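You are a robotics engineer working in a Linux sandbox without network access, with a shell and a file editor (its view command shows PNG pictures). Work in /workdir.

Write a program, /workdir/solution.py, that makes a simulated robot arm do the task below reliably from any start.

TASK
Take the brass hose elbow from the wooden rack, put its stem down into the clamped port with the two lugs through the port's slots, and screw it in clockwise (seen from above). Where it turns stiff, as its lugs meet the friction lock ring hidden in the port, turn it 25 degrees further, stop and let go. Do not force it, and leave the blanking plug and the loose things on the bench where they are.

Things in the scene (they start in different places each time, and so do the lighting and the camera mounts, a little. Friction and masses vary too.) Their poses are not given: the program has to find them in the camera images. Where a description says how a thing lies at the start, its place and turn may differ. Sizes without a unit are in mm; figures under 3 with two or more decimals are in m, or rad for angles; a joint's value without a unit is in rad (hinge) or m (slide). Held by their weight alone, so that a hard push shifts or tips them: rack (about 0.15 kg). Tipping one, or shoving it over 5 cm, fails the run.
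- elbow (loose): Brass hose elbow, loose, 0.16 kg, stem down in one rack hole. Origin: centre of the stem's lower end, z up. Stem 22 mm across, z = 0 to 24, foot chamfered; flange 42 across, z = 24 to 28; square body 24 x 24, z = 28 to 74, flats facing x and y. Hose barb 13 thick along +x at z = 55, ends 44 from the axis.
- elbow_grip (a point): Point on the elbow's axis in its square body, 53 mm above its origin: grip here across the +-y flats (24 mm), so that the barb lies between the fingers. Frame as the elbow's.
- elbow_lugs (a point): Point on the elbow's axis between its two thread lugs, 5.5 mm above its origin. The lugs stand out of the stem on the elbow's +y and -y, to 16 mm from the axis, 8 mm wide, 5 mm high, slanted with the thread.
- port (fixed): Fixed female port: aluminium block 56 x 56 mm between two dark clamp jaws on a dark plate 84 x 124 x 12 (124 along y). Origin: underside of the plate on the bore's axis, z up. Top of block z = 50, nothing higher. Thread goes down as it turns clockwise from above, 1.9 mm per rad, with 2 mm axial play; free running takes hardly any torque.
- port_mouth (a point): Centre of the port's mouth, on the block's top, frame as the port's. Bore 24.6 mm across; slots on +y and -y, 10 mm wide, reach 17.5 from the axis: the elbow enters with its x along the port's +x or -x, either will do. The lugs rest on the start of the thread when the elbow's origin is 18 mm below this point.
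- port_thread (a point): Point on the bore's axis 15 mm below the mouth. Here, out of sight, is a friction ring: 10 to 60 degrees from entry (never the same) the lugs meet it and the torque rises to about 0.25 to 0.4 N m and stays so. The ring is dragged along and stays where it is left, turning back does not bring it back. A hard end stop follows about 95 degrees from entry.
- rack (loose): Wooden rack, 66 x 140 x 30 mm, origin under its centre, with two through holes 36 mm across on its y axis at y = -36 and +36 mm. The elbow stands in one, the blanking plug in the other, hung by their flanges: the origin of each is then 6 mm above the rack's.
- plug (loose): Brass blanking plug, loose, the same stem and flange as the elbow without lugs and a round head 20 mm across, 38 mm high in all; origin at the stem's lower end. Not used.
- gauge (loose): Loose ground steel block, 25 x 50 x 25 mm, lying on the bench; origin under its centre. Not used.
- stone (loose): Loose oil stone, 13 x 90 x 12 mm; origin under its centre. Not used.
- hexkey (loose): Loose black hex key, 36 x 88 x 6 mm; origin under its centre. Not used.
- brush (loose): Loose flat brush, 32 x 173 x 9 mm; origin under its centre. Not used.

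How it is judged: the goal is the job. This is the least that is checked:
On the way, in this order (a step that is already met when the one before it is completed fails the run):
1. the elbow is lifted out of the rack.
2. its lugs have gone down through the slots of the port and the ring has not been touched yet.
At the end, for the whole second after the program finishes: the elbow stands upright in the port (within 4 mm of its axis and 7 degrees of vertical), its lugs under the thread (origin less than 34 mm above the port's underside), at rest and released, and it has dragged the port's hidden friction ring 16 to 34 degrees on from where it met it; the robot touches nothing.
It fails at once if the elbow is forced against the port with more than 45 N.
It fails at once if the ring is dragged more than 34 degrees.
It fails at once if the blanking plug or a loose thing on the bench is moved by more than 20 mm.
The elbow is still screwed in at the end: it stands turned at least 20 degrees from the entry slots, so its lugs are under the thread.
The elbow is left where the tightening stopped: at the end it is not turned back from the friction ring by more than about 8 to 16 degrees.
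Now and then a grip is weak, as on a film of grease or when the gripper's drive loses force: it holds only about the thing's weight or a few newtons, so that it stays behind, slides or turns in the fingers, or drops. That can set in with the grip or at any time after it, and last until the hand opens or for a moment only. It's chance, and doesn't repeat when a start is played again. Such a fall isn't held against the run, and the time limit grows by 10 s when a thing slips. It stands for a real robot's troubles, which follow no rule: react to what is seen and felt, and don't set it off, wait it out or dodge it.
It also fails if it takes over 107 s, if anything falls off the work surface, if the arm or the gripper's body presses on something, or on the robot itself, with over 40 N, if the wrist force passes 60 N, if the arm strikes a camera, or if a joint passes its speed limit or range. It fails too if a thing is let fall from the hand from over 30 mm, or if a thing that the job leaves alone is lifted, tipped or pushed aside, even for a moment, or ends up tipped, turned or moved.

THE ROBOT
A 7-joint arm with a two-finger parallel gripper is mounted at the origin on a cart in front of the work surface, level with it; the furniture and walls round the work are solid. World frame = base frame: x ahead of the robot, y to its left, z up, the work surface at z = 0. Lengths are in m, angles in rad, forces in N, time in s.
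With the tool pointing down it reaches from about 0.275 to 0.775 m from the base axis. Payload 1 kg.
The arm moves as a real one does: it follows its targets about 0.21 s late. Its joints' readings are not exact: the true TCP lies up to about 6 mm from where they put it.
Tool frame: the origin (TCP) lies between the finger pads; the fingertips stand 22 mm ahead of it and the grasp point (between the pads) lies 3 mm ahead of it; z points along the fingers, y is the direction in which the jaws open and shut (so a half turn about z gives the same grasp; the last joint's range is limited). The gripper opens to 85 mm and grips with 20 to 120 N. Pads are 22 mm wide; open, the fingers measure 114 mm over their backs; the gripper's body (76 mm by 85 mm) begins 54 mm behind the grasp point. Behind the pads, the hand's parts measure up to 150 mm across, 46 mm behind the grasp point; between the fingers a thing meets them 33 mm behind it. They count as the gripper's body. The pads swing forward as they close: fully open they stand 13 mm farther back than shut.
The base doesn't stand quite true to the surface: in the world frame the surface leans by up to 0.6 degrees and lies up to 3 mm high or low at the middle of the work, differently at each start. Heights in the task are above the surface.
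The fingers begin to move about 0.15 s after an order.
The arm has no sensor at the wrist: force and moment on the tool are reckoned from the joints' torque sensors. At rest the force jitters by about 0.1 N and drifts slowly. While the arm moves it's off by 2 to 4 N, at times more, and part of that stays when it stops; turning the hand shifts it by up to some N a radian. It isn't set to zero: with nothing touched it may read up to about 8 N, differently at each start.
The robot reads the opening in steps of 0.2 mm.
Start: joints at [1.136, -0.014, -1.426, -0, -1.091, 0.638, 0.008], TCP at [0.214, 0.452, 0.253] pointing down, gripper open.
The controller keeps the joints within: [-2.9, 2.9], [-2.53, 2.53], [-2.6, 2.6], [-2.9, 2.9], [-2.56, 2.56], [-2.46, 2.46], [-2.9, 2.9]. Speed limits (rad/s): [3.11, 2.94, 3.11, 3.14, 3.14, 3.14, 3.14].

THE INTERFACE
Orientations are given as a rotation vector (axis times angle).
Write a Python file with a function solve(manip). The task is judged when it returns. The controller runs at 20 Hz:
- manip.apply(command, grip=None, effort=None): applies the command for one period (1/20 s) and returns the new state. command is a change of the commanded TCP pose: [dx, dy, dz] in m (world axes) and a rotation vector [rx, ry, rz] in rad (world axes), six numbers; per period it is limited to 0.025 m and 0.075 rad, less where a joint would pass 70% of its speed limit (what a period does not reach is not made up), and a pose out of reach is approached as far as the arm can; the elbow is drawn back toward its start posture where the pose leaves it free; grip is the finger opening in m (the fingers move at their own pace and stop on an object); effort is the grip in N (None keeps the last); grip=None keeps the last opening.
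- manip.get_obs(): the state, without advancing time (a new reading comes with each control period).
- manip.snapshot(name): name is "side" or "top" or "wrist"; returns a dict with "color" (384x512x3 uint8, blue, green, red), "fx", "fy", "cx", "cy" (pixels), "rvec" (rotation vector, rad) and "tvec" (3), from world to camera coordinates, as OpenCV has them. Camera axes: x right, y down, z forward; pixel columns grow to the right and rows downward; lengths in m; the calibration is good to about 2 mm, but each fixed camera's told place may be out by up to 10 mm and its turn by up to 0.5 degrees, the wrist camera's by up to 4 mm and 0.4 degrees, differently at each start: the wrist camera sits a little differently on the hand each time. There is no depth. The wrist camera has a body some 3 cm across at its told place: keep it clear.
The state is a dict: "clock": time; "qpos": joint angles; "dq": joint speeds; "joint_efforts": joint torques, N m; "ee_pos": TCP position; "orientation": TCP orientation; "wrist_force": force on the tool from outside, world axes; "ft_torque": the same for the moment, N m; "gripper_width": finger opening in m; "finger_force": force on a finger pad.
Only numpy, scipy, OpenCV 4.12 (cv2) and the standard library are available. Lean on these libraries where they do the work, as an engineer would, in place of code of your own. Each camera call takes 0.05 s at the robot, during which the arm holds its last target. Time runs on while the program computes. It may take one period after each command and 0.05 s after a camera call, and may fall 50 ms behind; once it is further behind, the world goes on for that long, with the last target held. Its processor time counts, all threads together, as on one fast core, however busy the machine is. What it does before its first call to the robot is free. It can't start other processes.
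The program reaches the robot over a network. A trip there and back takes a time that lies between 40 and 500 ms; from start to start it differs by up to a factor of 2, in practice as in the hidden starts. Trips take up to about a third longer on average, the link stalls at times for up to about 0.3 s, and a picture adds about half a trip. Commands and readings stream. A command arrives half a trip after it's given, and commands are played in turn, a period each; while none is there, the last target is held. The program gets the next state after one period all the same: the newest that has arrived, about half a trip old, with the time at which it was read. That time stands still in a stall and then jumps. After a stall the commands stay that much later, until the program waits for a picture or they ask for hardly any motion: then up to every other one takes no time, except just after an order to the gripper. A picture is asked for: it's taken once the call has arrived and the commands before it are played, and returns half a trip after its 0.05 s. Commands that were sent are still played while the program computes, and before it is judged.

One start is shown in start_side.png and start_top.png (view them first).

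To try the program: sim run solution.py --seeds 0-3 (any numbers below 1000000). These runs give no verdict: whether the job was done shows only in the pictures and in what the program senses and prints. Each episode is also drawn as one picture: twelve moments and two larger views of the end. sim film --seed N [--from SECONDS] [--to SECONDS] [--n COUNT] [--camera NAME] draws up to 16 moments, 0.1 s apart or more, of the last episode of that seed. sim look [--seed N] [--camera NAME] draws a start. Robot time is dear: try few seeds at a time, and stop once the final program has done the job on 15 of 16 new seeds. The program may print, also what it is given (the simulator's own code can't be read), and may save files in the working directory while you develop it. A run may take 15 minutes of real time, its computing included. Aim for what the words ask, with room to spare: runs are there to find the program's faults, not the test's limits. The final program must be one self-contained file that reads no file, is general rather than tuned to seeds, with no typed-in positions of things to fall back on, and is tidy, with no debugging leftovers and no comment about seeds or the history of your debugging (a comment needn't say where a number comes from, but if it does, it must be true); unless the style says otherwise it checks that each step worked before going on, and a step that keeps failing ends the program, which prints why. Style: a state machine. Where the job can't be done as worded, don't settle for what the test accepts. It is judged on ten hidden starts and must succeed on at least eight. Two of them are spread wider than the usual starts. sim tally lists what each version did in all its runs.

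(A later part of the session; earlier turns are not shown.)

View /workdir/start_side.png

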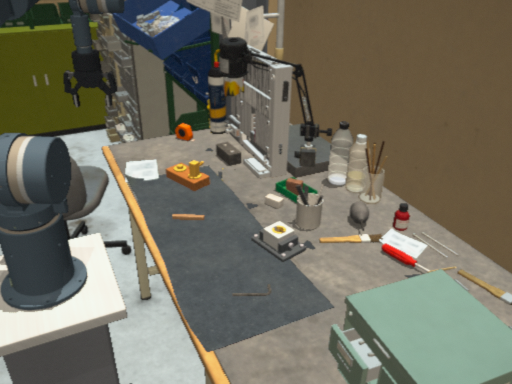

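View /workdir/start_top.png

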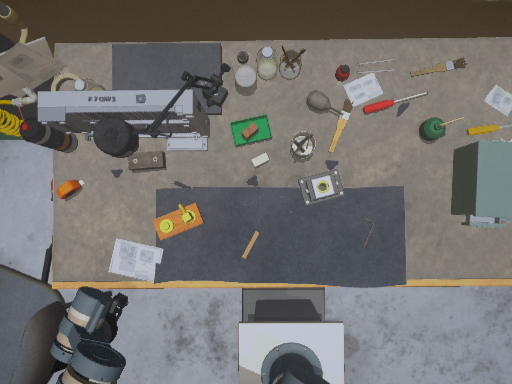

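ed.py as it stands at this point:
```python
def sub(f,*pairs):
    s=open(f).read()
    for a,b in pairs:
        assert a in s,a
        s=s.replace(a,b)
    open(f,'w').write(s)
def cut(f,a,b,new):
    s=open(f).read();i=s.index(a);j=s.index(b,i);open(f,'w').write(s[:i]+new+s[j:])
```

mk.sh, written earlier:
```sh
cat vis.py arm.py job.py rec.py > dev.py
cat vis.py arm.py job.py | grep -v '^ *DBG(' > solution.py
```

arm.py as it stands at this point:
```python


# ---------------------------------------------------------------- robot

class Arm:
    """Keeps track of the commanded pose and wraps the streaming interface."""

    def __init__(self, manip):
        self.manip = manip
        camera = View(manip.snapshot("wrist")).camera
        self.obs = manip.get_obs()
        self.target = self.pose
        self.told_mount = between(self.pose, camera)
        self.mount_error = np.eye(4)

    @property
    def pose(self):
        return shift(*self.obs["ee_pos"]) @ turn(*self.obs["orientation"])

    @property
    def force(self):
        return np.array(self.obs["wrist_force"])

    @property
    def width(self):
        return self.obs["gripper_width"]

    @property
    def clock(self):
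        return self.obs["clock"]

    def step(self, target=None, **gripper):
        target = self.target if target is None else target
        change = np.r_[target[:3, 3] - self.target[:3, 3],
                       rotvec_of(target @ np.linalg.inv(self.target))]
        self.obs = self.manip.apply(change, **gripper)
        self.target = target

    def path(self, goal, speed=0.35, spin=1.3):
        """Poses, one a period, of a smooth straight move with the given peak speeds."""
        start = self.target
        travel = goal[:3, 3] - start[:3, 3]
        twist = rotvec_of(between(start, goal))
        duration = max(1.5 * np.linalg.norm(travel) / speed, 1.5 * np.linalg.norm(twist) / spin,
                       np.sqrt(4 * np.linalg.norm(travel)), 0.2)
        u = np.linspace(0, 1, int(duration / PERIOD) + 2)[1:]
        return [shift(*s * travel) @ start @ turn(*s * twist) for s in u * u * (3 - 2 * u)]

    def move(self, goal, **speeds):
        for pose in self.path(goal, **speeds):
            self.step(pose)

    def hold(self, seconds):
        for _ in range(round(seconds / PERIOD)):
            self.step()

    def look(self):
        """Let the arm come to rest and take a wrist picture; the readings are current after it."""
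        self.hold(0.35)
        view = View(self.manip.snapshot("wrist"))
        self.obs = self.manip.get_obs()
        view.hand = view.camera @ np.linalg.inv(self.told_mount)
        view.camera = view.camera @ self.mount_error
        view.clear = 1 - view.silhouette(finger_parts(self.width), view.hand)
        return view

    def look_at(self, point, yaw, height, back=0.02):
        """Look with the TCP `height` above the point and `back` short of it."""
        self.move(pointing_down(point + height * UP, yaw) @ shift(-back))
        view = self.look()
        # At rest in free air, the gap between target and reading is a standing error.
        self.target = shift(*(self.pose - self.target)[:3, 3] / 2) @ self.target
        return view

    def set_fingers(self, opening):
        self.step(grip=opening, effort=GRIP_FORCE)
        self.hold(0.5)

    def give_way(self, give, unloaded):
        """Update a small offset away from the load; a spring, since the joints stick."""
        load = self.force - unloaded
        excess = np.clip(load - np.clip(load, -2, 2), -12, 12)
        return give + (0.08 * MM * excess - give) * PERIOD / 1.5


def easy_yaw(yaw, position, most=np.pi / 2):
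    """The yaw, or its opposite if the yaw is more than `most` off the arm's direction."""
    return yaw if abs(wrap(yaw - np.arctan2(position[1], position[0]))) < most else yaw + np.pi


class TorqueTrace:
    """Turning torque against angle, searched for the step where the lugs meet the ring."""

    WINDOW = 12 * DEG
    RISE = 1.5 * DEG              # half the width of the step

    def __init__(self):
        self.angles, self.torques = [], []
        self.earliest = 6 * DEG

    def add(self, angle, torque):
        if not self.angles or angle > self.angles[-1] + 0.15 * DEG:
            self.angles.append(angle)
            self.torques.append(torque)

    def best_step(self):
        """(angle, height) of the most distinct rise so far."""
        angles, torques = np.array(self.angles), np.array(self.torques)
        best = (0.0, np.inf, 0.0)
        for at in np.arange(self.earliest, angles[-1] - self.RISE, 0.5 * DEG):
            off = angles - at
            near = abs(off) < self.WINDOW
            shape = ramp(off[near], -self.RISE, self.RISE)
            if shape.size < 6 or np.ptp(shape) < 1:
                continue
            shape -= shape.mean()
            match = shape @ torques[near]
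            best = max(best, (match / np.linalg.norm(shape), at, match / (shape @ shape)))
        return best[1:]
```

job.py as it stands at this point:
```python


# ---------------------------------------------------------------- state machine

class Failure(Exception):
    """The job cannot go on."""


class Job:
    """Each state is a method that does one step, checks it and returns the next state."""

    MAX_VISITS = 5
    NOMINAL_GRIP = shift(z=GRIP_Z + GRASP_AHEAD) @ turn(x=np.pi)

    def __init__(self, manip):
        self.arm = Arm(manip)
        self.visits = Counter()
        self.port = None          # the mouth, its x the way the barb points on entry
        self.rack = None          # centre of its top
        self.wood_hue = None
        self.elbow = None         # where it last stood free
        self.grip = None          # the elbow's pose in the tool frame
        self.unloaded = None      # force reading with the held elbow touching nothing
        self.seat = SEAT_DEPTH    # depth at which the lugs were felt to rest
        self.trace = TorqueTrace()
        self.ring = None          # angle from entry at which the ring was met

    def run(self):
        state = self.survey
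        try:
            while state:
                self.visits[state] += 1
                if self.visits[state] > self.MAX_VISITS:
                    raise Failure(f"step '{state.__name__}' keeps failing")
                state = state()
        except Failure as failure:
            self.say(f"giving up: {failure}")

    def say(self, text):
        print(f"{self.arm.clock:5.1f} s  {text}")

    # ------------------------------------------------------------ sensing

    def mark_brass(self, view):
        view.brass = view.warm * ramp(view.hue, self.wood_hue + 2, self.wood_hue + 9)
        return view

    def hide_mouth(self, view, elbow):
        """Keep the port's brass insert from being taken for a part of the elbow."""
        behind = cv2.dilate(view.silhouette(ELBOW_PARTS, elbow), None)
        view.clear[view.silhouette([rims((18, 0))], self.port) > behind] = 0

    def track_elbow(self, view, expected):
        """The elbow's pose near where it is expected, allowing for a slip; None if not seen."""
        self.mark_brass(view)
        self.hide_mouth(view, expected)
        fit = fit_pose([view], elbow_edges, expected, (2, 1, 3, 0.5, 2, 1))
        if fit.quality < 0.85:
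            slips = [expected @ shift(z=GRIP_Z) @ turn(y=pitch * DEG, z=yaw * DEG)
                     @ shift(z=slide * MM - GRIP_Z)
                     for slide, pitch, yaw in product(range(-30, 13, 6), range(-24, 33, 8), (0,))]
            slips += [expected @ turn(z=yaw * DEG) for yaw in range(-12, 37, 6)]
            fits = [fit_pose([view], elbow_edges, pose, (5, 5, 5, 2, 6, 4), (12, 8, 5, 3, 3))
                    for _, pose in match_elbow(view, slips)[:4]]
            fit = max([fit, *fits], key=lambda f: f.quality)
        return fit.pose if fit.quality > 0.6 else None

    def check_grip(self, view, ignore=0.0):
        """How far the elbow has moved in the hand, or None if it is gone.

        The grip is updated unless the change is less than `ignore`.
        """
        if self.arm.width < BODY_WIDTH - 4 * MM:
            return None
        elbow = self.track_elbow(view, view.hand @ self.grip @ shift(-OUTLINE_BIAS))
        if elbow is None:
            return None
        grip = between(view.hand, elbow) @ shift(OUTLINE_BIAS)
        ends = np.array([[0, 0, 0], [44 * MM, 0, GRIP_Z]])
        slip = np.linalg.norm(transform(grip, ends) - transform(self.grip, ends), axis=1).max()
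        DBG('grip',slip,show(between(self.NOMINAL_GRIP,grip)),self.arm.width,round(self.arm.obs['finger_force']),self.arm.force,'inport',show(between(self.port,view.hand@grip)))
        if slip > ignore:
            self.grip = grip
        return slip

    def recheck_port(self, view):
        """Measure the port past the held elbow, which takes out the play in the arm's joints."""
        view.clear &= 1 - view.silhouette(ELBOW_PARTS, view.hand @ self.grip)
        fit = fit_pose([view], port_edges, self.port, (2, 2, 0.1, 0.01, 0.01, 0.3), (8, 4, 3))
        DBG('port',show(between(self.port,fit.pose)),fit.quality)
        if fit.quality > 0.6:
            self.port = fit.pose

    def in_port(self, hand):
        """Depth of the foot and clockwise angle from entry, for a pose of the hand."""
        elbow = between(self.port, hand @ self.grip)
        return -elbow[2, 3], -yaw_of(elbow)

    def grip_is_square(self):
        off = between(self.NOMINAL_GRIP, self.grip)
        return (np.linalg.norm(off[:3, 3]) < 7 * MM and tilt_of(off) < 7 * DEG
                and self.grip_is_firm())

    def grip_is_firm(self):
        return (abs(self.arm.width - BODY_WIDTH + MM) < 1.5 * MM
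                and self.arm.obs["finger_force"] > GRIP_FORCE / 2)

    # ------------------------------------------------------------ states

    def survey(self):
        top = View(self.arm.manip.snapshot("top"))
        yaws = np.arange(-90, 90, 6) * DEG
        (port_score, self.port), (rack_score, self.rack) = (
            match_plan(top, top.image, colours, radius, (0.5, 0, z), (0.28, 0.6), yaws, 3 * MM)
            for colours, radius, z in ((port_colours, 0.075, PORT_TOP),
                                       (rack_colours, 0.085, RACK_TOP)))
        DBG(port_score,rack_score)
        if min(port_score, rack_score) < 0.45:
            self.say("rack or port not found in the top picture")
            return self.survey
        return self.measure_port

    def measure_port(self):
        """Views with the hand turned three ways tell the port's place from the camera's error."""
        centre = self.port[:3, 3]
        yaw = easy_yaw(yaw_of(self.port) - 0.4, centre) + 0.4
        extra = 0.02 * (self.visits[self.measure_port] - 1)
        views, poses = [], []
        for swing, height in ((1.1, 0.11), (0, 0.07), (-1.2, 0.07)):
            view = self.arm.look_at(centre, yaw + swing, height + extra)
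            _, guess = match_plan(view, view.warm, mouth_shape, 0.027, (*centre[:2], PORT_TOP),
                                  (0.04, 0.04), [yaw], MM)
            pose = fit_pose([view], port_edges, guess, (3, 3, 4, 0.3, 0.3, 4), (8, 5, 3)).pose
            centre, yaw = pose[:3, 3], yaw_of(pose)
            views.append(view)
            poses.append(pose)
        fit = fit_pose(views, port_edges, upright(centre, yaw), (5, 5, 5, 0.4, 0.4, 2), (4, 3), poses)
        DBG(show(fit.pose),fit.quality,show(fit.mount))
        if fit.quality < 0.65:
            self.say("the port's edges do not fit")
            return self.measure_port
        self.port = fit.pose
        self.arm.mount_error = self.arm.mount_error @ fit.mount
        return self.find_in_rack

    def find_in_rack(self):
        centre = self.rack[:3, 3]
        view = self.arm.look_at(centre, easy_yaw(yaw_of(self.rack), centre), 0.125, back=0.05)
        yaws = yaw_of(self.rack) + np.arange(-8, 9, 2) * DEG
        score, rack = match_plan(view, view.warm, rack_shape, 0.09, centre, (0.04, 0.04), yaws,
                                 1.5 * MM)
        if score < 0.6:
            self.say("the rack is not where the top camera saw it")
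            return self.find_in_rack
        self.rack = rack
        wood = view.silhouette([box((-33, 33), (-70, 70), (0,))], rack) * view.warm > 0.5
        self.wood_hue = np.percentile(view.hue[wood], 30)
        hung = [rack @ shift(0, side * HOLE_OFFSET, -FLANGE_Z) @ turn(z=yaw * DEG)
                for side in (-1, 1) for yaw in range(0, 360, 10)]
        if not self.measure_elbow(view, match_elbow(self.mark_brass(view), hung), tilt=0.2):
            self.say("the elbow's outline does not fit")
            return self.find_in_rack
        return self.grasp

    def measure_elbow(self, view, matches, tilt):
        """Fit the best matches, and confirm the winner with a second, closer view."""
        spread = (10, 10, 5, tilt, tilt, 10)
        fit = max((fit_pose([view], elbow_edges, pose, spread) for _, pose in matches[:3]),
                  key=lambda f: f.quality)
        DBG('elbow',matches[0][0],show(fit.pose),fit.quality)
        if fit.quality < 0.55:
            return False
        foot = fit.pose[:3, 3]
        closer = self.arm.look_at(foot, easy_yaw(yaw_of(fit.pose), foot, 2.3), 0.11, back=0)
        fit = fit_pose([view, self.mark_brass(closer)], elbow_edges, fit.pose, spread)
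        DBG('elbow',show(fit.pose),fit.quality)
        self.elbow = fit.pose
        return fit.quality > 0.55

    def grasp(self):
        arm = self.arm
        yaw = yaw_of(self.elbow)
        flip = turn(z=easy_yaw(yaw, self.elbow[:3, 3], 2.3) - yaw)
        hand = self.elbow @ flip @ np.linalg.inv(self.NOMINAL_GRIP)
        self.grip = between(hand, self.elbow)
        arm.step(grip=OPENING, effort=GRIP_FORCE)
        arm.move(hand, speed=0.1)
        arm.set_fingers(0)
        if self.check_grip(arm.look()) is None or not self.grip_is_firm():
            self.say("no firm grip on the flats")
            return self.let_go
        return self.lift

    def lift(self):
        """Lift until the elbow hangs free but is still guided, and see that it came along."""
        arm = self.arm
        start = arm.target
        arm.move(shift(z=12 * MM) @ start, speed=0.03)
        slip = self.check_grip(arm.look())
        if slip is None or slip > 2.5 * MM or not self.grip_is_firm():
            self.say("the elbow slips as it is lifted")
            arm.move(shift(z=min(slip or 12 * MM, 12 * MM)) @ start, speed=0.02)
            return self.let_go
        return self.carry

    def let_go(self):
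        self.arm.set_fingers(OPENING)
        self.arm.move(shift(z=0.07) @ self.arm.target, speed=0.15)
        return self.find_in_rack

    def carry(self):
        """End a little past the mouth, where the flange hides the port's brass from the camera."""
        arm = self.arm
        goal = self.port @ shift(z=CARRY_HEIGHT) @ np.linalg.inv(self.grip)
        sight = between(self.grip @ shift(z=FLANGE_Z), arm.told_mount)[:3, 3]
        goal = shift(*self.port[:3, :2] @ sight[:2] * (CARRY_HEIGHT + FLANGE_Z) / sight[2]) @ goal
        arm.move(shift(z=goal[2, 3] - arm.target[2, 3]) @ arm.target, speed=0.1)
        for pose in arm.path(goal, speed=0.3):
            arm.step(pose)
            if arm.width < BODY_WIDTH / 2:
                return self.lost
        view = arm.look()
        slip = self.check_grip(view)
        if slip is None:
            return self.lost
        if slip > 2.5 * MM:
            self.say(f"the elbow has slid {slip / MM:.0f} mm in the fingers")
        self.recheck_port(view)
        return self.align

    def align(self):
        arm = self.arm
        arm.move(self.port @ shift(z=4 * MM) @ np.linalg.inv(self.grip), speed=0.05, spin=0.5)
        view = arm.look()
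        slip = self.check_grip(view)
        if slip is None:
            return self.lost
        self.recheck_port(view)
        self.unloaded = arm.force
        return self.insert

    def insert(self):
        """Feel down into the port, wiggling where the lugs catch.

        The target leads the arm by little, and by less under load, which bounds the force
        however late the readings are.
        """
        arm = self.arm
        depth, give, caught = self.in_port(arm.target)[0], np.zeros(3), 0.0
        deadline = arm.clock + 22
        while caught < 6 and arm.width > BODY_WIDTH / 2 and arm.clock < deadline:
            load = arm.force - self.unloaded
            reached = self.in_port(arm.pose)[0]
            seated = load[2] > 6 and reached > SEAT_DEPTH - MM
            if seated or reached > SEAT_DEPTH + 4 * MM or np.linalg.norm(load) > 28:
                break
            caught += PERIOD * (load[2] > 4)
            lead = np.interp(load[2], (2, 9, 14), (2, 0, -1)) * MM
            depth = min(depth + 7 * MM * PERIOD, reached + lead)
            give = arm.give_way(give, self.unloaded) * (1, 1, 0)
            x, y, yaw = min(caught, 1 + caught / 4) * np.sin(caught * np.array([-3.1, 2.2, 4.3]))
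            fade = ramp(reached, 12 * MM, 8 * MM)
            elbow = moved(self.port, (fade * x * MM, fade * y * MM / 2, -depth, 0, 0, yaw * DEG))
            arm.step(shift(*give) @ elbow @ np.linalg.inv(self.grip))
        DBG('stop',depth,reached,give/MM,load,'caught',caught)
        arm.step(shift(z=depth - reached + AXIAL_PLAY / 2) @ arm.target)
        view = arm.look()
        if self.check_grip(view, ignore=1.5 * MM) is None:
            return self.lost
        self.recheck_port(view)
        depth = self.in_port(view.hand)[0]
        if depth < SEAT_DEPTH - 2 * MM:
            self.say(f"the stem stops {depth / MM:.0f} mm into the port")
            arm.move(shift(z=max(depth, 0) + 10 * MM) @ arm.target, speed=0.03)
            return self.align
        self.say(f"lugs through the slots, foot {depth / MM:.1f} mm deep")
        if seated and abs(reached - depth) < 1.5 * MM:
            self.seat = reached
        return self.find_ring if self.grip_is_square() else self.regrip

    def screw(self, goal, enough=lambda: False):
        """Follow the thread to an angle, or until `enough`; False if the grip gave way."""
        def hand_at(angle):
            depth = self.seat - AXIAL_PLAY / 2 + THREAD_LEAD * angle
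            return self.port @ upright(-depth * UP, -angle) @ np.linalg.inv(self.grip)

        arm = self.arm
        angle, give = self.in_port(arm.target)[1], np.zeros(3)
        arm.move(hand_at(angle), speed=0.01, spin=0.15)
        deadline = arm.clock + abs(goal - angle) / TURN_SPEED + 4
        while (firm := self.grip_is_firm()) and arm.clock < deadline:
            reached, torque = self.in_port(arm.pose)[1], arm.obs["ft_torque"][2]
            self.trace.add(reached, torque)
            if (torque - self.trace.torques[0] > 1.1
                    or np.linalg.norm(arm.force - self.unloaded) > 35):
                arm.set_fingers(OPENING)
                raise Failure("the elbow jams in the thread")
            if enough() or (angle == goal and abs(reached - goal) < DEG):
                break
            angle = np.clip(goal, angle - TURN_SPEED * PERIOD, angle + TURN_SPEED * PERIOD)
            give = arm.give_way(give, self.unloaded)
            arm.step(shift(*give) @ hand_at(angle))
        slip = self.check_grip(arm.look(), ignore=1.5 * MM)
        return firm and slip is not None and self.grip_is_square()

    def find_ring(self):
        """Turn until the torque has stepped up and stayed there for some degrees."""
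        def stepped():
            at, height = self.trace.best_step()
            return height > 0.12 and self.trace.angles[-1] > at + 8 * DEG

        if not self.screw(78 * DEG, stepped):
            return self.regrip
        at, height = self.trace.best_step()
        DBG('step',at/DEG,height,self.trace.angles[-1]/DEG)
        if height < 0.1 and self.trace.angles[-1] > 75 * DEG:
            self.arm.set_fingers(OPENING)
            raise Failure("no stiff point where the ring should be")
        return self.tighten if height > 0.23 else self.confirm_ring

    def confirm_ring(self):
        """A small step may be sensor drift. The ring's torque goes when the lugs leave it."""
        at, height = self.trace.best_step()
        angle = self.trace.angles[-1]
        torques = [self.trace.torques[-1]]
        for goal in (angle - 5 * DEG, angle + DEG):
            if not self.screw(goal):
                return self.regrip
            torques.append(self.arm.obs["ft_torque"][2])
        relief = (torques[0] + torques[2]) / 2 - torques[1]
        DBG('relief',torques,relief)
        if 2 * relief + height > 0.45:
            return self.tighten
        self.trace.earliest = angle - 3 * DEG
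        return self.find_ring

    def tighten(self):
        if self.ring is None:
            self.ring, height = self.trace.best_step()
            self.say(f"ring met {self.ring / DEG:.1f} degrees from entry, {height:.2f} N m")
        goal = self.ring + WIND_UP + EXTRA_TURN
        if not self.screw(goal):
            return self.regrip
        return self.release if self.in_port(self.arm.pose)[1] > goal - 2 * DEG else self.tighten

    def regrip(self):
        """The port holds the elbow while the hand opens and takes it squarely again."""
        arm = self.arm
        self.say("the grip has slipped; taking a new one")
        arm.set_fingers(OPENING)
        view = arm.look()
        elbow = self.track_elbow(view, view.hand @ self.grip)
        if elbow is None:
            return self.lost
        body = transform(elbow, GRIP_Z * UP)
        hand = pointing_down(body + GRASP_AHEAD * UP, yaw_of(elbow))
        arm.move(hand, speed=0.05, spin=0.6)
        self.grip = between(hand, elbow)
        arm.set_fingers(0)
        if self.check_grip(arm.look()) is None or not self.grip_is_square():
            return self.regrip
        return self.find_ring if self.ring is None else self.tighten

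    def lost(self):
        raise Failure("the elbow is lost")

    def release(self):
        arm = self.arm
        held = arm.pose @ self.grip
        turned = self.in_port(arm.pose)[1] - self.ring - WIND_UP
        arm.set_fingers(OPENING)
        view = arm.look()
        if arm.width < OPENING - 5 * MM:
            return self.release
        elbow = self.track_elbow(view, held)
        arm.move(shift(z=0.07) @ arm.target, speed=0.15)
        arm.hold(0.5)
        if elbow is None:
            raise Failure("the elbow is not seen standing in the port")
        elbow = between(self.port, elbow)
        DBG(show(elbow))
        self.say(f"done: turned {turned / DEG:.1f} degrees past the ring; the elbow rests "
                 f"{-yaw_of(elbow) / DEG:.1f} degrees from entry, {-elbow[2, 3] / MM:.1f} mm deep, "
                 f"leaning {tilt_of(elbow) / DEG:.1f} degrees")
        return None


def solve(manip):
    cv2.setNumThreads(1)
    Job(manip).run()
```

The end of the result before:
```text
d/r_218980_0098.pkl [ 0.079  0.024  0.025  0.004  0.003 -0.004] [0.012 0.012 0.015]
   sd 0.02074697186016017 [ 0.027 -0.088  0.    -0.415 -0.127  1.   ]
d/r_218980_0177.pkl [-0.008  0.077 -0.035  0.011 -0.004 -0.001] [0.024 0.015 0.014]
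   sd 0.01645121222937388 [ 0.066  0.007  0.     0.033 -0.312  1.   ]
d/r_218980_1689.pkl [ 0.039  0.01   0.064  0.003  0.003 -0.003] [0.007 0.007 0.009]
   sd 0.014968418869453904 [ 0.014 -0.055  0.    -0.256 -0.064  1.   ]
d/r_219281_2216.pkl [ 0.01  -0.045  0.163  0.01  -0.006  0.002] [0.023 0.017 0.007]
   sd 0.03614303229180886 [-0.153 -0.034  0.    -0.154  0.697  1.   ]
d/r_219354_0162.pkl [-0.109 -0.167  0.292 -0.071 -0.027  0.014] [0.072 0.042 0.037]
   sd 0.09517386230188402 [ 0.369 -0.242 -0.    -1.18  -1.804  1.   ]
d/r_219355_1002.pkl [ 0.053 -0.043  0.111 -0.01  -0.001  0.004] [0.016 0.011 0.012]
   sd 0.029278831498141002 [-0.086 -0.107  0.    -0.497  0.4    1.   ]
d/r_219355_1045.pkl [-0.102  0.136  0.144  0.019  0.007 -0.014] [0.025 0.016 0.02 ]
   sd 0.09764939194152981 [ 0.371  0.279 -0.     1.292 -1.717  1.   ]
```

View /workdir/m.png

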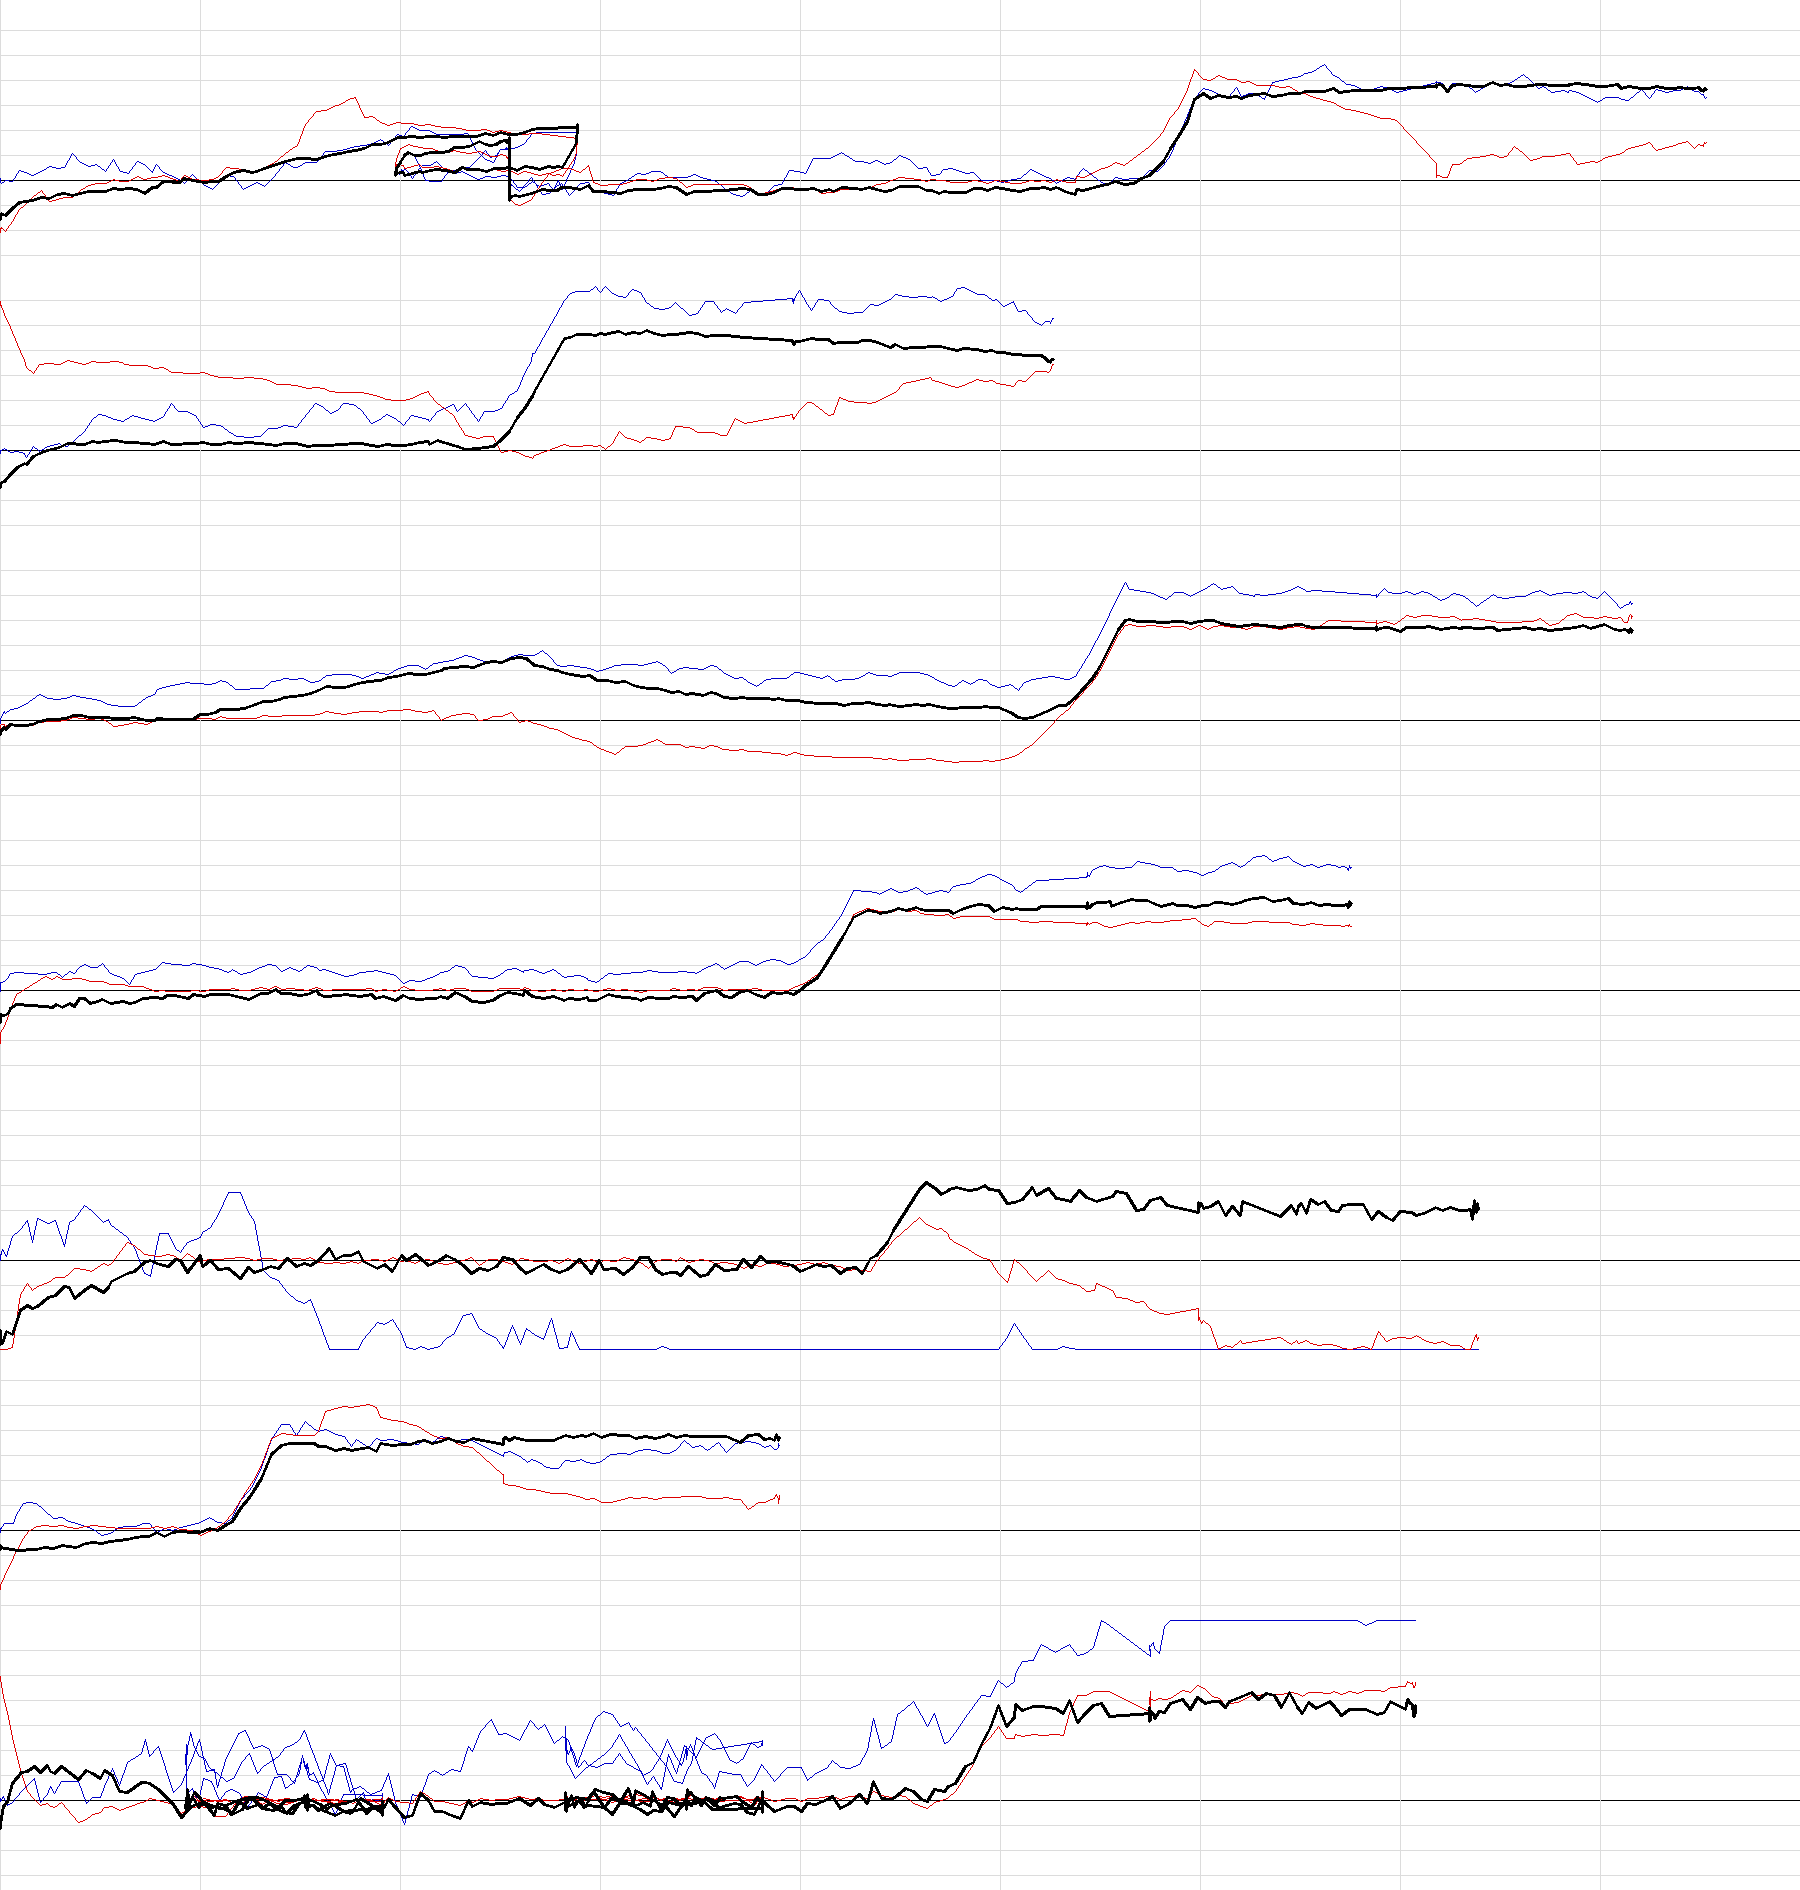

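```bash
cd /workdir; python3 - <<'E'
from ed import *
s=open('arm.py').read();s=s[:s.index('class TorqueTrace')]+'''def cross_matrix(vector):
    return np.cross(np.eye(3), vector)


class TorqueGauge:
    """Turning torque on the held elbow.

    The error of the moment reading is the error of the force reading acting on a lever
    that is fixed in the hand, and can exceed the ring's torque. The lever is found from
    readings taken in free air; the six channels are then blended so that neither this
    error nor a real side load on the stem passes for a torque.
    """

    STEM = np.array([0, 0, 0.21])     # from the point the moment is taken about, tool frame

    def __init__(self, free_readings):
        rows = [-cross_matrix(obs["wrist_force"]) @ turn(*obs["orientation"])[:3, :3]
                for obs in free_readings]
        moments = np.concatenate([obs["ft_torque"] for obs in free_readings])
        self.lever = np.linalg.lstsq(np.vstack(rows), moments, rcond=None)[0]
        error = np.r_[np.eye(3), cross_matrix(self.lever)] * 2.0
        side_load = np.r_[np.eye(3), cross_matrix(self.STEM)] * (1.2, 1.2, 6.0)
        rest = np.diag([0.05, 0.05, 0.05, 0.03, 0.03, 0.01])
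        weights = np.linalg.solve(sum(m @ m.T for m in (error, side_load, rest)), np.eye(6)[5])
        self.weights = -weights / weights[5]
        self.doubt = weights[5] ** -0.5

    def read(self, obs, unloaded):
        """Torque that resists a clockwise turn, given the force reading without contact."""
        force, moment, offset = (np.array([obs["wrist_force"], obs["ft_torque"], unloaded])
                                 @ turn(*obs["orientation"])[:3, :3])
        return self.weights @ np.r_[force - offset, moment - np.cross(self.lever, offset)]


'''+s[s.index('class TorqueTrace'):]
s=s.replace("np.array(self.torques)","np.abs(self.torques)").replace("WINDOW = 12","WINDOW = 9")
s=s.replace("        self.mount_error = np.eye(4)\n","        self.mount_error = np.eye(4)\n        self.readings = []\n").replace("        self.target = target\n","        self.target = target\n        self.readings.append(self.obs)\n")
open('arm.py','w').write(s)
sub('job.py',("        self.trace = T","        self.gauge = None\n        self.trace = T"),
("@ fit.mount\n","@ fit.mount\n        self.gauge = TorqueGauge(self.arm.readings)\n        DBG('gauge',self.gauge.lever,self.gauge.doubt)\n"),
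('self.in_port(arm.pose)[1], arm.obs["ft_torque"][2]','self.in_port(arm.pose)[1], self.gauge.read(arm.obs, self.unloaded)'),
("if (torque - self.trace.torques[0] > 1.1","if (torque > 0.9 + 5 * self.gauge.doubt"),
("            lead = np.interp(load[2], (2, 9, 14), (2, 0, -1)) * MM\n","            free_lead = 2.2 - ramp(reached, SEAT_DEPTH - 1.5 * MM, SEAT_DEPTH - 0.5 * MM)\n            lead = np.interp(load[2], (2, 9, 14), (free_lead, 0, -1)) * MM\n"),
("seated = load[2] > 6","seated = load[2] > 5"))
cut('job.py','        return self.tighten if height > 0.23','    def tighten','''        beyond_doubt = height > 0.17 + 2 * self.gauge.doubt
        return self.tighten if beyond_doubt else self.confirm_ring

    def confirm_ring(self):
        """At rest the reading's error stands still, so letting go shows the true torque."""
        arm = self.arm
        held = arm.obs["ft_torque"][2]
        arm.set_fingers(OPENING)
        arm.look()
        DBG('relief',held - arm.obs["ft_torque"][2])
        if held - arm.obs["ft_torque"][2] > 0.16:
            self.note_ring()
        else:
            self.trace.earliest = self.trace.angles[-1] - 2 * DEG
        return self.regrip

    def note_ring(self):
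        at, height = self.trace.best_step()
        self.ring = min(at, self.trace.angles[-1])
        self.say(f"ring met {self.ring / DEG:.1f} degrees from entry, {height:.2f} N m")

''')
sub('job.py',('''        beyond_doubt = height > 0.17 + 2 * self.gauge.doubt
        return self.tighten if beyond_doubt else self.confirm_ring
''','''        if height < 0.17 + 2 * self.gauge.doubt:
            return self.confirm_ring
        self.note_ring()
        return self.tighten
'''),('''        if height < 0.1 and self.trace.angles[-1] > 75 * DEG:
            self.arm.set_fingers(OPENING)
            raise Failure("no stiff point where the ring should be")
''',''),('''        else:
            self.trace.earliest''','''        elif self.trace.angles[-1] > 70 * DEG:
            raise Failure("no stiff point where the ring should be")
        else:
            self.trace.earliest'''),("78 * DEG, stepped","74 * DEG, stepped"),
('''        self.say("the grip has slipped; taking a new one")\n''',''),
('''        return firm and slip is not None and self.grip_is_square()
''','''        held = firm and slip is not None and self.grip_is_square()
        if not held:
            self.say("the grip gave way while turning")
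        return held
'''))
cut('job.py','        if self.ring is None:\n            self.ring, height','        goal = self.ring','')
cut('job.py','        def hand_at(angle):','        arm = self.arm\n        angle, give','')
sub('job.py',("hand_at(angle)","self.hand_at(angle)"),("    def grip_is_square",'''    def hand_at(self, angle, above_thread=AXIAL_PLAY / 2):
        depth = self.seat + THREAD_LEAD * angle - above_thread
        return self.port @ upright(-depth * UP, -angle) @ np.linalg.inv(self.grip)

    def grip_is_square'''))
cut('job.py','    def release','        view = arm.look()\n        if arm.width < OPENING','''    def release(self):
        """Ease off and open slowly, so that the elbow neither springs back nor drops."""
        arm = self.arm
        held = arm.pose @ self.grip
        turned = self.trace.angles[-1] - self.ring - WIND_UP
        arm.move(self.hand_at(self.trace.angles[-1] - 2 * WIND_UP, above_thread=0), spin=0.1)
        arm.hold(0.4)
        for opening in np.linspace(BODY_WIDTH - 2 * MM, BODY_WIDTH + 4 * MM, 20):
            arm.step(grip=opening, effort=20)
        arm.set_fingers(OPENING)
''')
E
sh mk.sh; sim run dev.py --seeds 5-10 | grep -v -e '^ *port \[' -e '  elbow' | cut -c1-170
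```

```text
seed 5: ran (53.92 s, 1.01 s of it while the program computed)
  peaks (forces smoothed over 0.04 s; joint_speed as a share of its limit): {'wrist_N': 12.79, 'joint_speed': 0.45}
  printed:
    d/r_219874_0162.pkl
       > survey 0.5
           0.8045 0.8674
       > measure_port 0.5
           [ 515.2  -106.29   45.07    0.62    0.69   -9.89] 0.9947 [-1.01  3.44  0.9  -0.    0.03  0.04]
           gauge [-0.11 -0.17  0.31] 0.0641
       > find_in_rack 9.4
       > grasp 12.8
           grip 0.002 [-0.32  0.14 -1.21 -0.04  0.97 -0.17] 0.0233 70 [ 0.95 -5.93 10.97] inport [-54.6  182.3  -45.88  -0.18   0.16 -38.44]
       > lift 15.0
           grip 0.0002 [-0.31  0.1  -1.38 -0.12  0.85 -0.17] 0.0233 69 [ 2.97 -5.94 -3.64] inport [-55.25 182.2  -35.97  -0.32   0.08 -38.42]
       > carry 16.4
           grip 0.0003 [-0.57  0.01 -1.26 -0.11  1.17 -0.12] 0.0233 69 [ 2.25 -4.51 -2.1 ] inport [17.96  3.37 24.11 -0.03  0.12 -0.24]
       > align 19.0
           grip 0.0001 [-0.48  0.08 -1.32 -0.09  1.06 -0.15] 0.0233 69 [ 2.62 -4.77 -2.28] inport [ 0.52  0.09  3.78  0.03 -0.21 -0.02]
       > insert 20.6
           stop 0.02 0.019 [0. 0. 0.] [-2.08  1.12  9.58] caught 0.0
           grip 0.0003 [-0.72  0.05 -1.44 -0.06  1.21 -0.14] 0.0233 70 [-0.78 -3.09 11.75] inport [  0.02  -0.29 -19.19  -0.     0.04   0.  ]
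     27.3 s  lugs through the slots, foot 19.1 mm deep
       > find_ring 27.3
           grip 0.0003 [-0.69 -0.01 -1.54 -0.1   1.1  -0.08] 0.0233 69 [ 1.18 -2.83  0.38] inport [ -0.24   0.09 -20.61  -0.02  -0.03 -56.94]
           step 44.5 0.2895 52.6412
       > confirm_ring 35.5
           relief 0.4213
     36.9 s  ring met 44.5 degrees from entry, 0.29 N m
       > regrip 36.9
           grip 0.004 [-3.61 -0.07  0.75 -0.07  6.65 -0.21] 0.0239 4 [ 1.3  -5.91 -0.43] inport [ -0.93   0.55 -20.88   0.1    5.66 -53.47]
       > regrip 40.0
           grip 0.0016 [-5.08 -0.09  1.87 -0.18  6.33 -0.19] 0.0233 70 [ 1.91 -5.36 -2.71] inport [ -0.52   0.73 -20.17   0.02   5.34 -53.38]
       > tighten 43.0
           grip 0.0003 [-5.11 -0.1   1.61 -0.08  6.18  0.16] 0.0233 70 [ 3.18 -4.59  1.03] inport [  0.25  -0.1  -20.93   0.1   -0.24 -70.65]
       > release 47.3
           [ -0.84   0.53 -21.89   0.03   4.94 -67.02]
     52.3 s  done: turned 24.2 degrees past the ring; the elbow rests 67.0 degrees from entry, 21.9 mm deep, leaning 4.9 degrees
seed 6: ran (50.69 s, 1.06 s of it while the program computed)
  peaks (forces smoothed over 0.04 s; joint_speed as a share of its limit): {'wrist_N': 11.63, 'joint_speed': 0.39}
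  printed:
    d/r_219874_1045.pkl
       > survey 0.4
           0.8614 0.8959
       > measure_port 0.4
           [495.42 -72.04  54.57   0.36   0.89  -5.54] 0.9974 [-1.07  0.76  0.24  0.1   0.07  0.03]
           gauge [-0.11  0.14  0.15] 0.0804
       > find_in_rack 9.9
       > grasp 14.2
           grip 0.0016 [-0.59 -0.08 -0.95  0.13  0.78  0.15] 0.0233 70 [-1.25  3.17 11.42] inport [-53.73 335.56 -47.13  -0.24   0.66  41.97]
       > lift 16.6
           grip 0.0003 [-0.43  0.03 -1.22  0.27  0.51  0.15] 0.0233 69 [-1.35  4.06 -1.66] inport [-54.45 335.4  -38.29  -0.09   0.51  41.98]
       > carry 18.2
           grip 0.0004 [-0.86  0.05 -1.26  0.3   0.9   0.16] 0.0233 69 [-0.49  2.41 -0.3 ] inport [17.9   5.9  21.76  0.11  0.32  0.22]
       > align 21.8
           grip 0.0006 [-0.65  0.09 -1.83  0.41  0.31  0.24] 0.0233 69 [-0.71  1.5  -0.55] inport [ 0.61  0.29  3.41  0.08 -0.69  0.09]
       > insert 23.5
           stop 0.0205 0.0196 [0. 0. 0.] [-0.48  0.    5.47] caught 0.0
           grip 0.0003 [-0.81  0.1  -1.53  0.42  0.62  0.25] 0.0233 70 [-2.13  1.88  9.4 ] inport [  0.25   0.13 -19.35  -0.02   0.18   0.  ]
     31.4 s  lugs through the slots, foot 19.6 mm deep
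       > find_ring 31.4
           grip 0.0003 [-0.76  0.11 -1.52  0.45  0.61  0.31] 0.0233 69 [0.18 2.22 1.43] inport [  0.07   0.5  -20.65   0.04   0.2  -60.94]
           step 48.0 0.3389 56.2465
     40.2 s  ring met 48.0 degrees from entry, 0.34 N m
       > tighten 40.2
           grip 0.0007 [-0.89  0.1  -1.15  0.44  1.    0.33] 0.0233 69 [-0.33  1.09  2.68] inport [ -0.12   0.5  -20.66   0.02   0.61 -74.42]
       > release 43.6
           [ -0.04  -0.02 -22.1    0.16   1.84 -70.59]
     49.0 s  done: turned 24.2 degrees past the ring; the elbow rests 70.6 degrees from entry, 22.1 mm deep, leaning 1.9 degrees
seed 7: ran (44.47 s, 0.96 s of it while the program computed)
  peaks (forces smoothed over 0.04 s; joint_speed as a share of its limit): {'wrist_N': 11.59, 'joint_speed': 0.39}
  printed:
    d/r_219874_1002.pkl
       > survey 0.3
           0.924 0.932
       > measure_port 0.3
           [441.76 -57.95  49.76   0.6    0.52 -12.22] 0.9365 [1.14 0.57 0.18 0.09 0.05 0.01]
           gauge [ 0.05 -0.04  0.11] 0.0237
       > find_in_rack 9.4
       > grasp 13.7
           grip 0.001 [ 0.38 -0.04 -0.42 -0.06  0.37  0.12] 0.0233 70 [-1.05 -6.66 11.06] inport [-24.53 294.75 -45.4   -0.44   0.06  -3.33]
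       > lift 16.1
           grip 0.0001 [ 0.51 -0.   -0.38 -0.01  0.3   0.14] 0.0233 69 [ 0.69 -4.79 -1.28] inport [-24.98 294.53 -34.98  -0.43   0.05  -3.3 ]
       > carry 17.6
           grip 0.0006 [-0.03  0.04 -0.58  0.01  0.67  0.11] 0.0233 69 [ 0.25 -4.62 -0.31] inport [18.23  4.16 22.77  0.03  0.26 -0.02]
       > align 20.8
           grip 0.0007 [ 0.16  0.03 -1.23  0.02  0.07  0.09] 0.0233 68 [ 1.   -4.41 -1.8 ] inport [ 0.7   0.52  3.41  0.06 -0.7  -0.02]
       > insert 22.5
           stop 0.0203 0.0192 [0. 0. 0.] [-0.54  0.27  7.71] caught 0.0
           grip 0.0004 [-0.08 -0.02 -0.9  -0.07  0.49  0.06] 0.0233 70 [-0.96 -3.78 11.56] inport [  0.09   0.11 -18.9   -0.08   0.32  -0.03]
     30.1 s  lugs through the slots, foot 19.2 mm deep
       > find_ring 30.1
           grip 0.0002 [ 0.06  0.02 -1.   -0.01  0.33  0.27] 0.0233 69 [ 2.   -3.69 -4.12] inport [ -0.04   0.23 -18.62  -0.01   0.19 -24.85]
           step 12.5 0.3525 20.7968
     34.3 s  ring met 12.5 degrees from entry, 0.35 N m
       > tighten 34.3
           grip 0.0004 [-0.04  0.01 -0.89 -0.04  0.47  0.17] 0.0233 70 [-1.17 -3.48  3.27] inport [ -0.15  -0.01 -19.13  -0.08   0.33 -38.92]
       > release 37.7
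           [ -0.95   0.72 -20.54   0.09   4.99 -34.91]
     42.8 s  done: turned 24.1 degrees past the ring; the elbow rests 34.9 degrees from entry, 20.5 mm deep, leaning 5.0 degrees
seed 8: ran (45.15 s, 0.79 s of it while the program computed)
  peaks (forces smoothed over 0.04 s; joint_speed as a share of its limit): {'wrist_N': 11.65, 'joint_speed': 0.45}
  printed:
    d/r_219875_0363.pkl
       > survey 0.4
           0.8066 0.9501
       > measure_port 0.4
           [546.55 -62.08  49.77   0.3    0.65  13.18] 0.9894 [ 1.37 -0.   -0.02  0.09 -0.06 -0.03]
           gauge [-0.07 -0.05  0.  ] 0.0166
       > find_in_rack 10.0
       > grasp 13.6
           grip 0.0011 [ 0.52  0.07  0.77 -0.04  0.56 -0.03] 0.0233 70 [-2.94  4.95 14.97] inport [-25.71 256.35 -46.37   0.12   0.07 -48.37]
       > lift 16.0
           grip 0.0001 [ 0.58  0.1   0.81 -0.03  0.53 -0.05] 0.0233 69 [-0.58  4.58  0.77] inport [-26.21 256.05 -36.16   0.08   0.08 -48.41]
       > carry 17.6
           grip 0.0005 [ 0.09  0.12  0.72 -0.07  0.93 -0.12] 0.0233 69 [-1.87  2.62  0.95] inport [18.35  4.37 24.27 -0.12  0.21 -0.42]
       > align 20.7
           grip 0.0005 [ 0.23  0.14  0.22 -0.04  0.47 -0.12] 0.0233 69 [-1.75  1.82  1.86] inport [ 0.7   0.27  3.44  0.02 -0.56  0.01]
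       > insert 22.5
           stop 0.0202 0.0195 [-0.02  0.    0.  ] [-3.58 -1.03  5.05] caught 0.2
           grip 0.0004 [-0.06  0.14  0.52 -0.01  0.93 -0.1 ] 0.0233 70 [-5.69  0.94 11.68] inport [  0.1    0.25 -19.2    0.02   0.35   0.07]
     30.6 s  lugs through the slots, foot 19.5 mm deep
       > find_ring 30.6
           grip 0.0001 [ 0.12  0.1   0.22 -0.1   0.57  0.  ] 0.0233 69 [-0.61  5.23 -1.29] inport [ -0.13   0.39 -19.44  -0.06   0.06 -24.  ]
           step 11.0 0.3405 19.3978
     34.9 s  ring met 11.0 degrees from entry, 0.34 N m
       > tighten 34.9
           grip 0.0002 [ 0.01  0.13  0.19 -0.04  0.65  0.01] 0.0233 69 [-2.64  4.96  2.56] inport [  0.08   0.45 -19.61   0.     0.07 -37.37]
       > release 38.3
           [ -0.74   0.93 -20.99   0.03   4.42 -33.48]
     43.5 s  done: turned 24.2 degrees past the ring; the elbow rests 33.5 degrees from entry, 21.0 mm deep, leaning 4.4 degrees
seed 9: ran (65.36 s, 0.96 s of it while the program computed)
  peaks (forces smoothed over 0.04 s; joint_speed as a share of its limit): {'wrist_N': 12.79, 'joint_speed': 0.39}
  printed:
    d/r_219947_1477.pkl
       > survey 0.3
           0.8325 0.9261
       > measure_port 0.3
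           [530.45 -16.71  49.93   0.25   0.83  12.88] 0.9947 [-1.35  0.88  0.25 -0.06 -0.05 -0.02]
           gauge [-0.07 -0.06 -0.03] 0.0159
       > find_in_rack 9.3
       > grasp 13.2
           grip 0.0007 [-0.01 -0.2  -0.15 -0.1   0.53  0.14] 0.0233 69 [-5.27 -2.36  9.07] inport [-66.54 318.07 -47.16  -0.25  -0.02 -20.89]
       > lift 15.4
           grip 0.0003 [ 0.29 -0.22 -0.15 -0.13  0.27  0.14] 0.0237 28 [-3.19 -3.1  -4.63] inport [-66.78 317.36 -36.74  -0.32  -0.24 -20.94]
     16.9 s  the elbow slips as it is lifted
       > let_go 17.9
       > find_in_rack 19.1
       > grasp 22.4
           grip 0.0009 [ 0.28 -0.16  0.86 -0.09  0.56  0.06] 0.0239 17 [-3.38 -2.19 -0.17] inport [-66.45 318.49 -47.05  -0.27   0.05 -20.82]
     24.7 s  no firm grip on the flats
       > let_go 24.7
       > find_in_rack 25.9
       > grasp 29.2
           grip 0.0005 [-0.22 -0.08  0.31 -0.04  0.71 -0.06] 0.0233 69 [-4.39 -3.74 10.92] inport [-66.27 318.84 -47.13  -0.23   0.09 -20.83]
       > lift 31.5
           grip 0.0002 [-0.05 -0.11  0.27 -0.15  0.56 -0.13] 0.0233 69 [-3.15 -2.96 -4.38] inport [-66.87 318.82 -36.74  -0.34   0.02 -20.93]
       > carry 33.0
           grip 0.0004 [-0.37 -0.08  0.1  -0.12  0.76 -0.14] 0.0233 69 [-2.78 -1.91 -3.95] inport [18.46  4.16 22.29  0.01  0.13 -0.06]
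       > align 36.4
           grip 0.0005 [-0.19 -0.11 -0.35 -0.11  0.29 -0.11] 0.0233 69 [-1.57 -1.9  -4.77] inport [ 0.85  0.25  3.54  0.02 -0.57  0.03]
       > insert 38.1
           stop 0.02 0.0193 [-0.02  0.    0.  ] [-2.99  0.12  6.57] caught 0.05
           grip 0.0002 [-0.34 -0.12 -0.16 -0.15  0.54 -0.16] 0.0233 70 [-5.54 -1.38  6.17] inport [  0.23   0.09 -19.18  -0.04   0.15  -0.06]
     45.8 s  lugs through the slots, foot 19.4 mm deep
       > find_ring 45.8
           grip 0.0004 [-0.39 -0.14 -0.02 -0.08  0.68  0.13] 0.0233 69 [-4.38  1.45 -0.83] inport [  0.14   0.31 -20.48   0.06   0.3  -66.44]
           step 54.0 0.3442 62.2788
     55.3 s  ring met 54.0 degrees from entry, 0.34 N m
       > tighten 55.3
           grip 0.0003 [-0.34 -0.11 -0.14 -0.07  0.62  0.04] 0.0233 69 [-3.14  0.73 -5.36] inport [ -0.24   0.4  -21.34  -0.01   0.27 -80.35]
       > release 58.7
           [  0.46   1.18 -22.13  -0.13   2.88 -76.44]
     63.7 s  done: turned 24.7 degrees past the ring; the elbow rests 76.4 degrees from entry, 22.1 mm deep, leaning 2.9 degrees
seed 10: ran (47.27 s, 0.68 s of it while the program computed)
  peaks (forces smoothed over 0.04 s; joint_speed as a share of its limit): {'wrist_N': 10.49, 'joint_speed': 0.39}
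  printed:
    d/r_219949_1622.pkl
       > survey 0.3
           0.897 0.9344
       > measure_port 0.3
           [ 487.82 -178.8    47.91    0.27    0.85  -15.85] 0.9868 [ 2.27 -1.29 -0.36  0.05  0.19  0.03]
           gauge [-0.12  0.13 -0.1 ] 0.021
       > find_in_rack 9.4
       > grasp 13.9
           grip 0.0012 [-0.3  -0.   -0.64  0.21  0.62  0.28] 0.0233 70 [ 0.18  5.58 13.72] inport [-210.12  472.49  -47.36   -0.21    0.4    33.04]
       > lift 16.2
           grip 0.0002 [-0.2   0.08 -0.79  0.34  0.46  0.32] 0.0233 68 [1.45 5.92 0.75] inport [-210.55  472.25  -37.28   -0.1     0.3    33.09]
       > carry 17.6
           grip 0.0005 [-0.73  0.05 -0.9   0.25  0.89  0.23] 0.0233 68 [1.98 6.11 2.12] inport [18.23  4.67 21.53 -0.07  0.38 -0.02]
       > align 21.9
           grip 0.0005 [-0.67  0.02 -1.35  0.23  0.53  0.21] 0.0233 68 [2.11 6.34 1.9 ] inport [ 0.35 -0.42  3.58 -0.13 -0.45 -0.  ]
       > insert 23.4
           stop 0.0201 0.0191 [0. 0. 0.] [-0.75  1.18  5.58] caught 0.0
           grip 0.0003 [-0.75  0.02 -1.11  0.26  0.73  0.27] 0.0233 70 [-0.06  7.72 12.82] inport [  0.17   0.42 -18.93   0.04   0.09   0.04]
     30.4 s  lugs through the slots, foot 19.2 mm deep
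       > find_ring 30.4
           grip 0.0002 [-0.68  0.02 -1.15  0.28  0.62  0.37] 0.0233 69 [2.32 7.5  6.8 ] inport [ -0.01   0.5  -19.77   0.06   0.01 -48.44]
           step 36.0 0.3403 44.2503
     37.5 s  ring met 36.0 degrees from entry, 0.34 N m
       > tighten 37.5
           grip 0.0004 [-0.72  0.05 -0.92  0.28  0.82  0.35] 0.0233 69 [4.68 7.14 3.38] inport [ -0.08   0.42 -20.04   0.05   0.21 -62.36]
       > release 40.6
           [ -0.55   1.15 -21.09  -0.12   4.33 -58.57]
     45.7 s  done: turned 24.2 degrees past the ring; the elbow rests 58.6 degrees from entry, 21.1 mm deep, leaning 4.3 degrees
seed 5 drawn, picture: /workdir/pics/film_20_5.png
seed 6 drawn, picture: /workdir/pics/film_20_6.png
seed 7 drawn, picture: /workdir/pics/film_20_7.png
seed 8 drawn, picture: /workdir/pics/film_20_8.png
seed 9 drawn, picture: /workdir/pics/film_20_9.png
seed 10 drawn, picture: /workdir/pics/film_20_10.png
6 run
```

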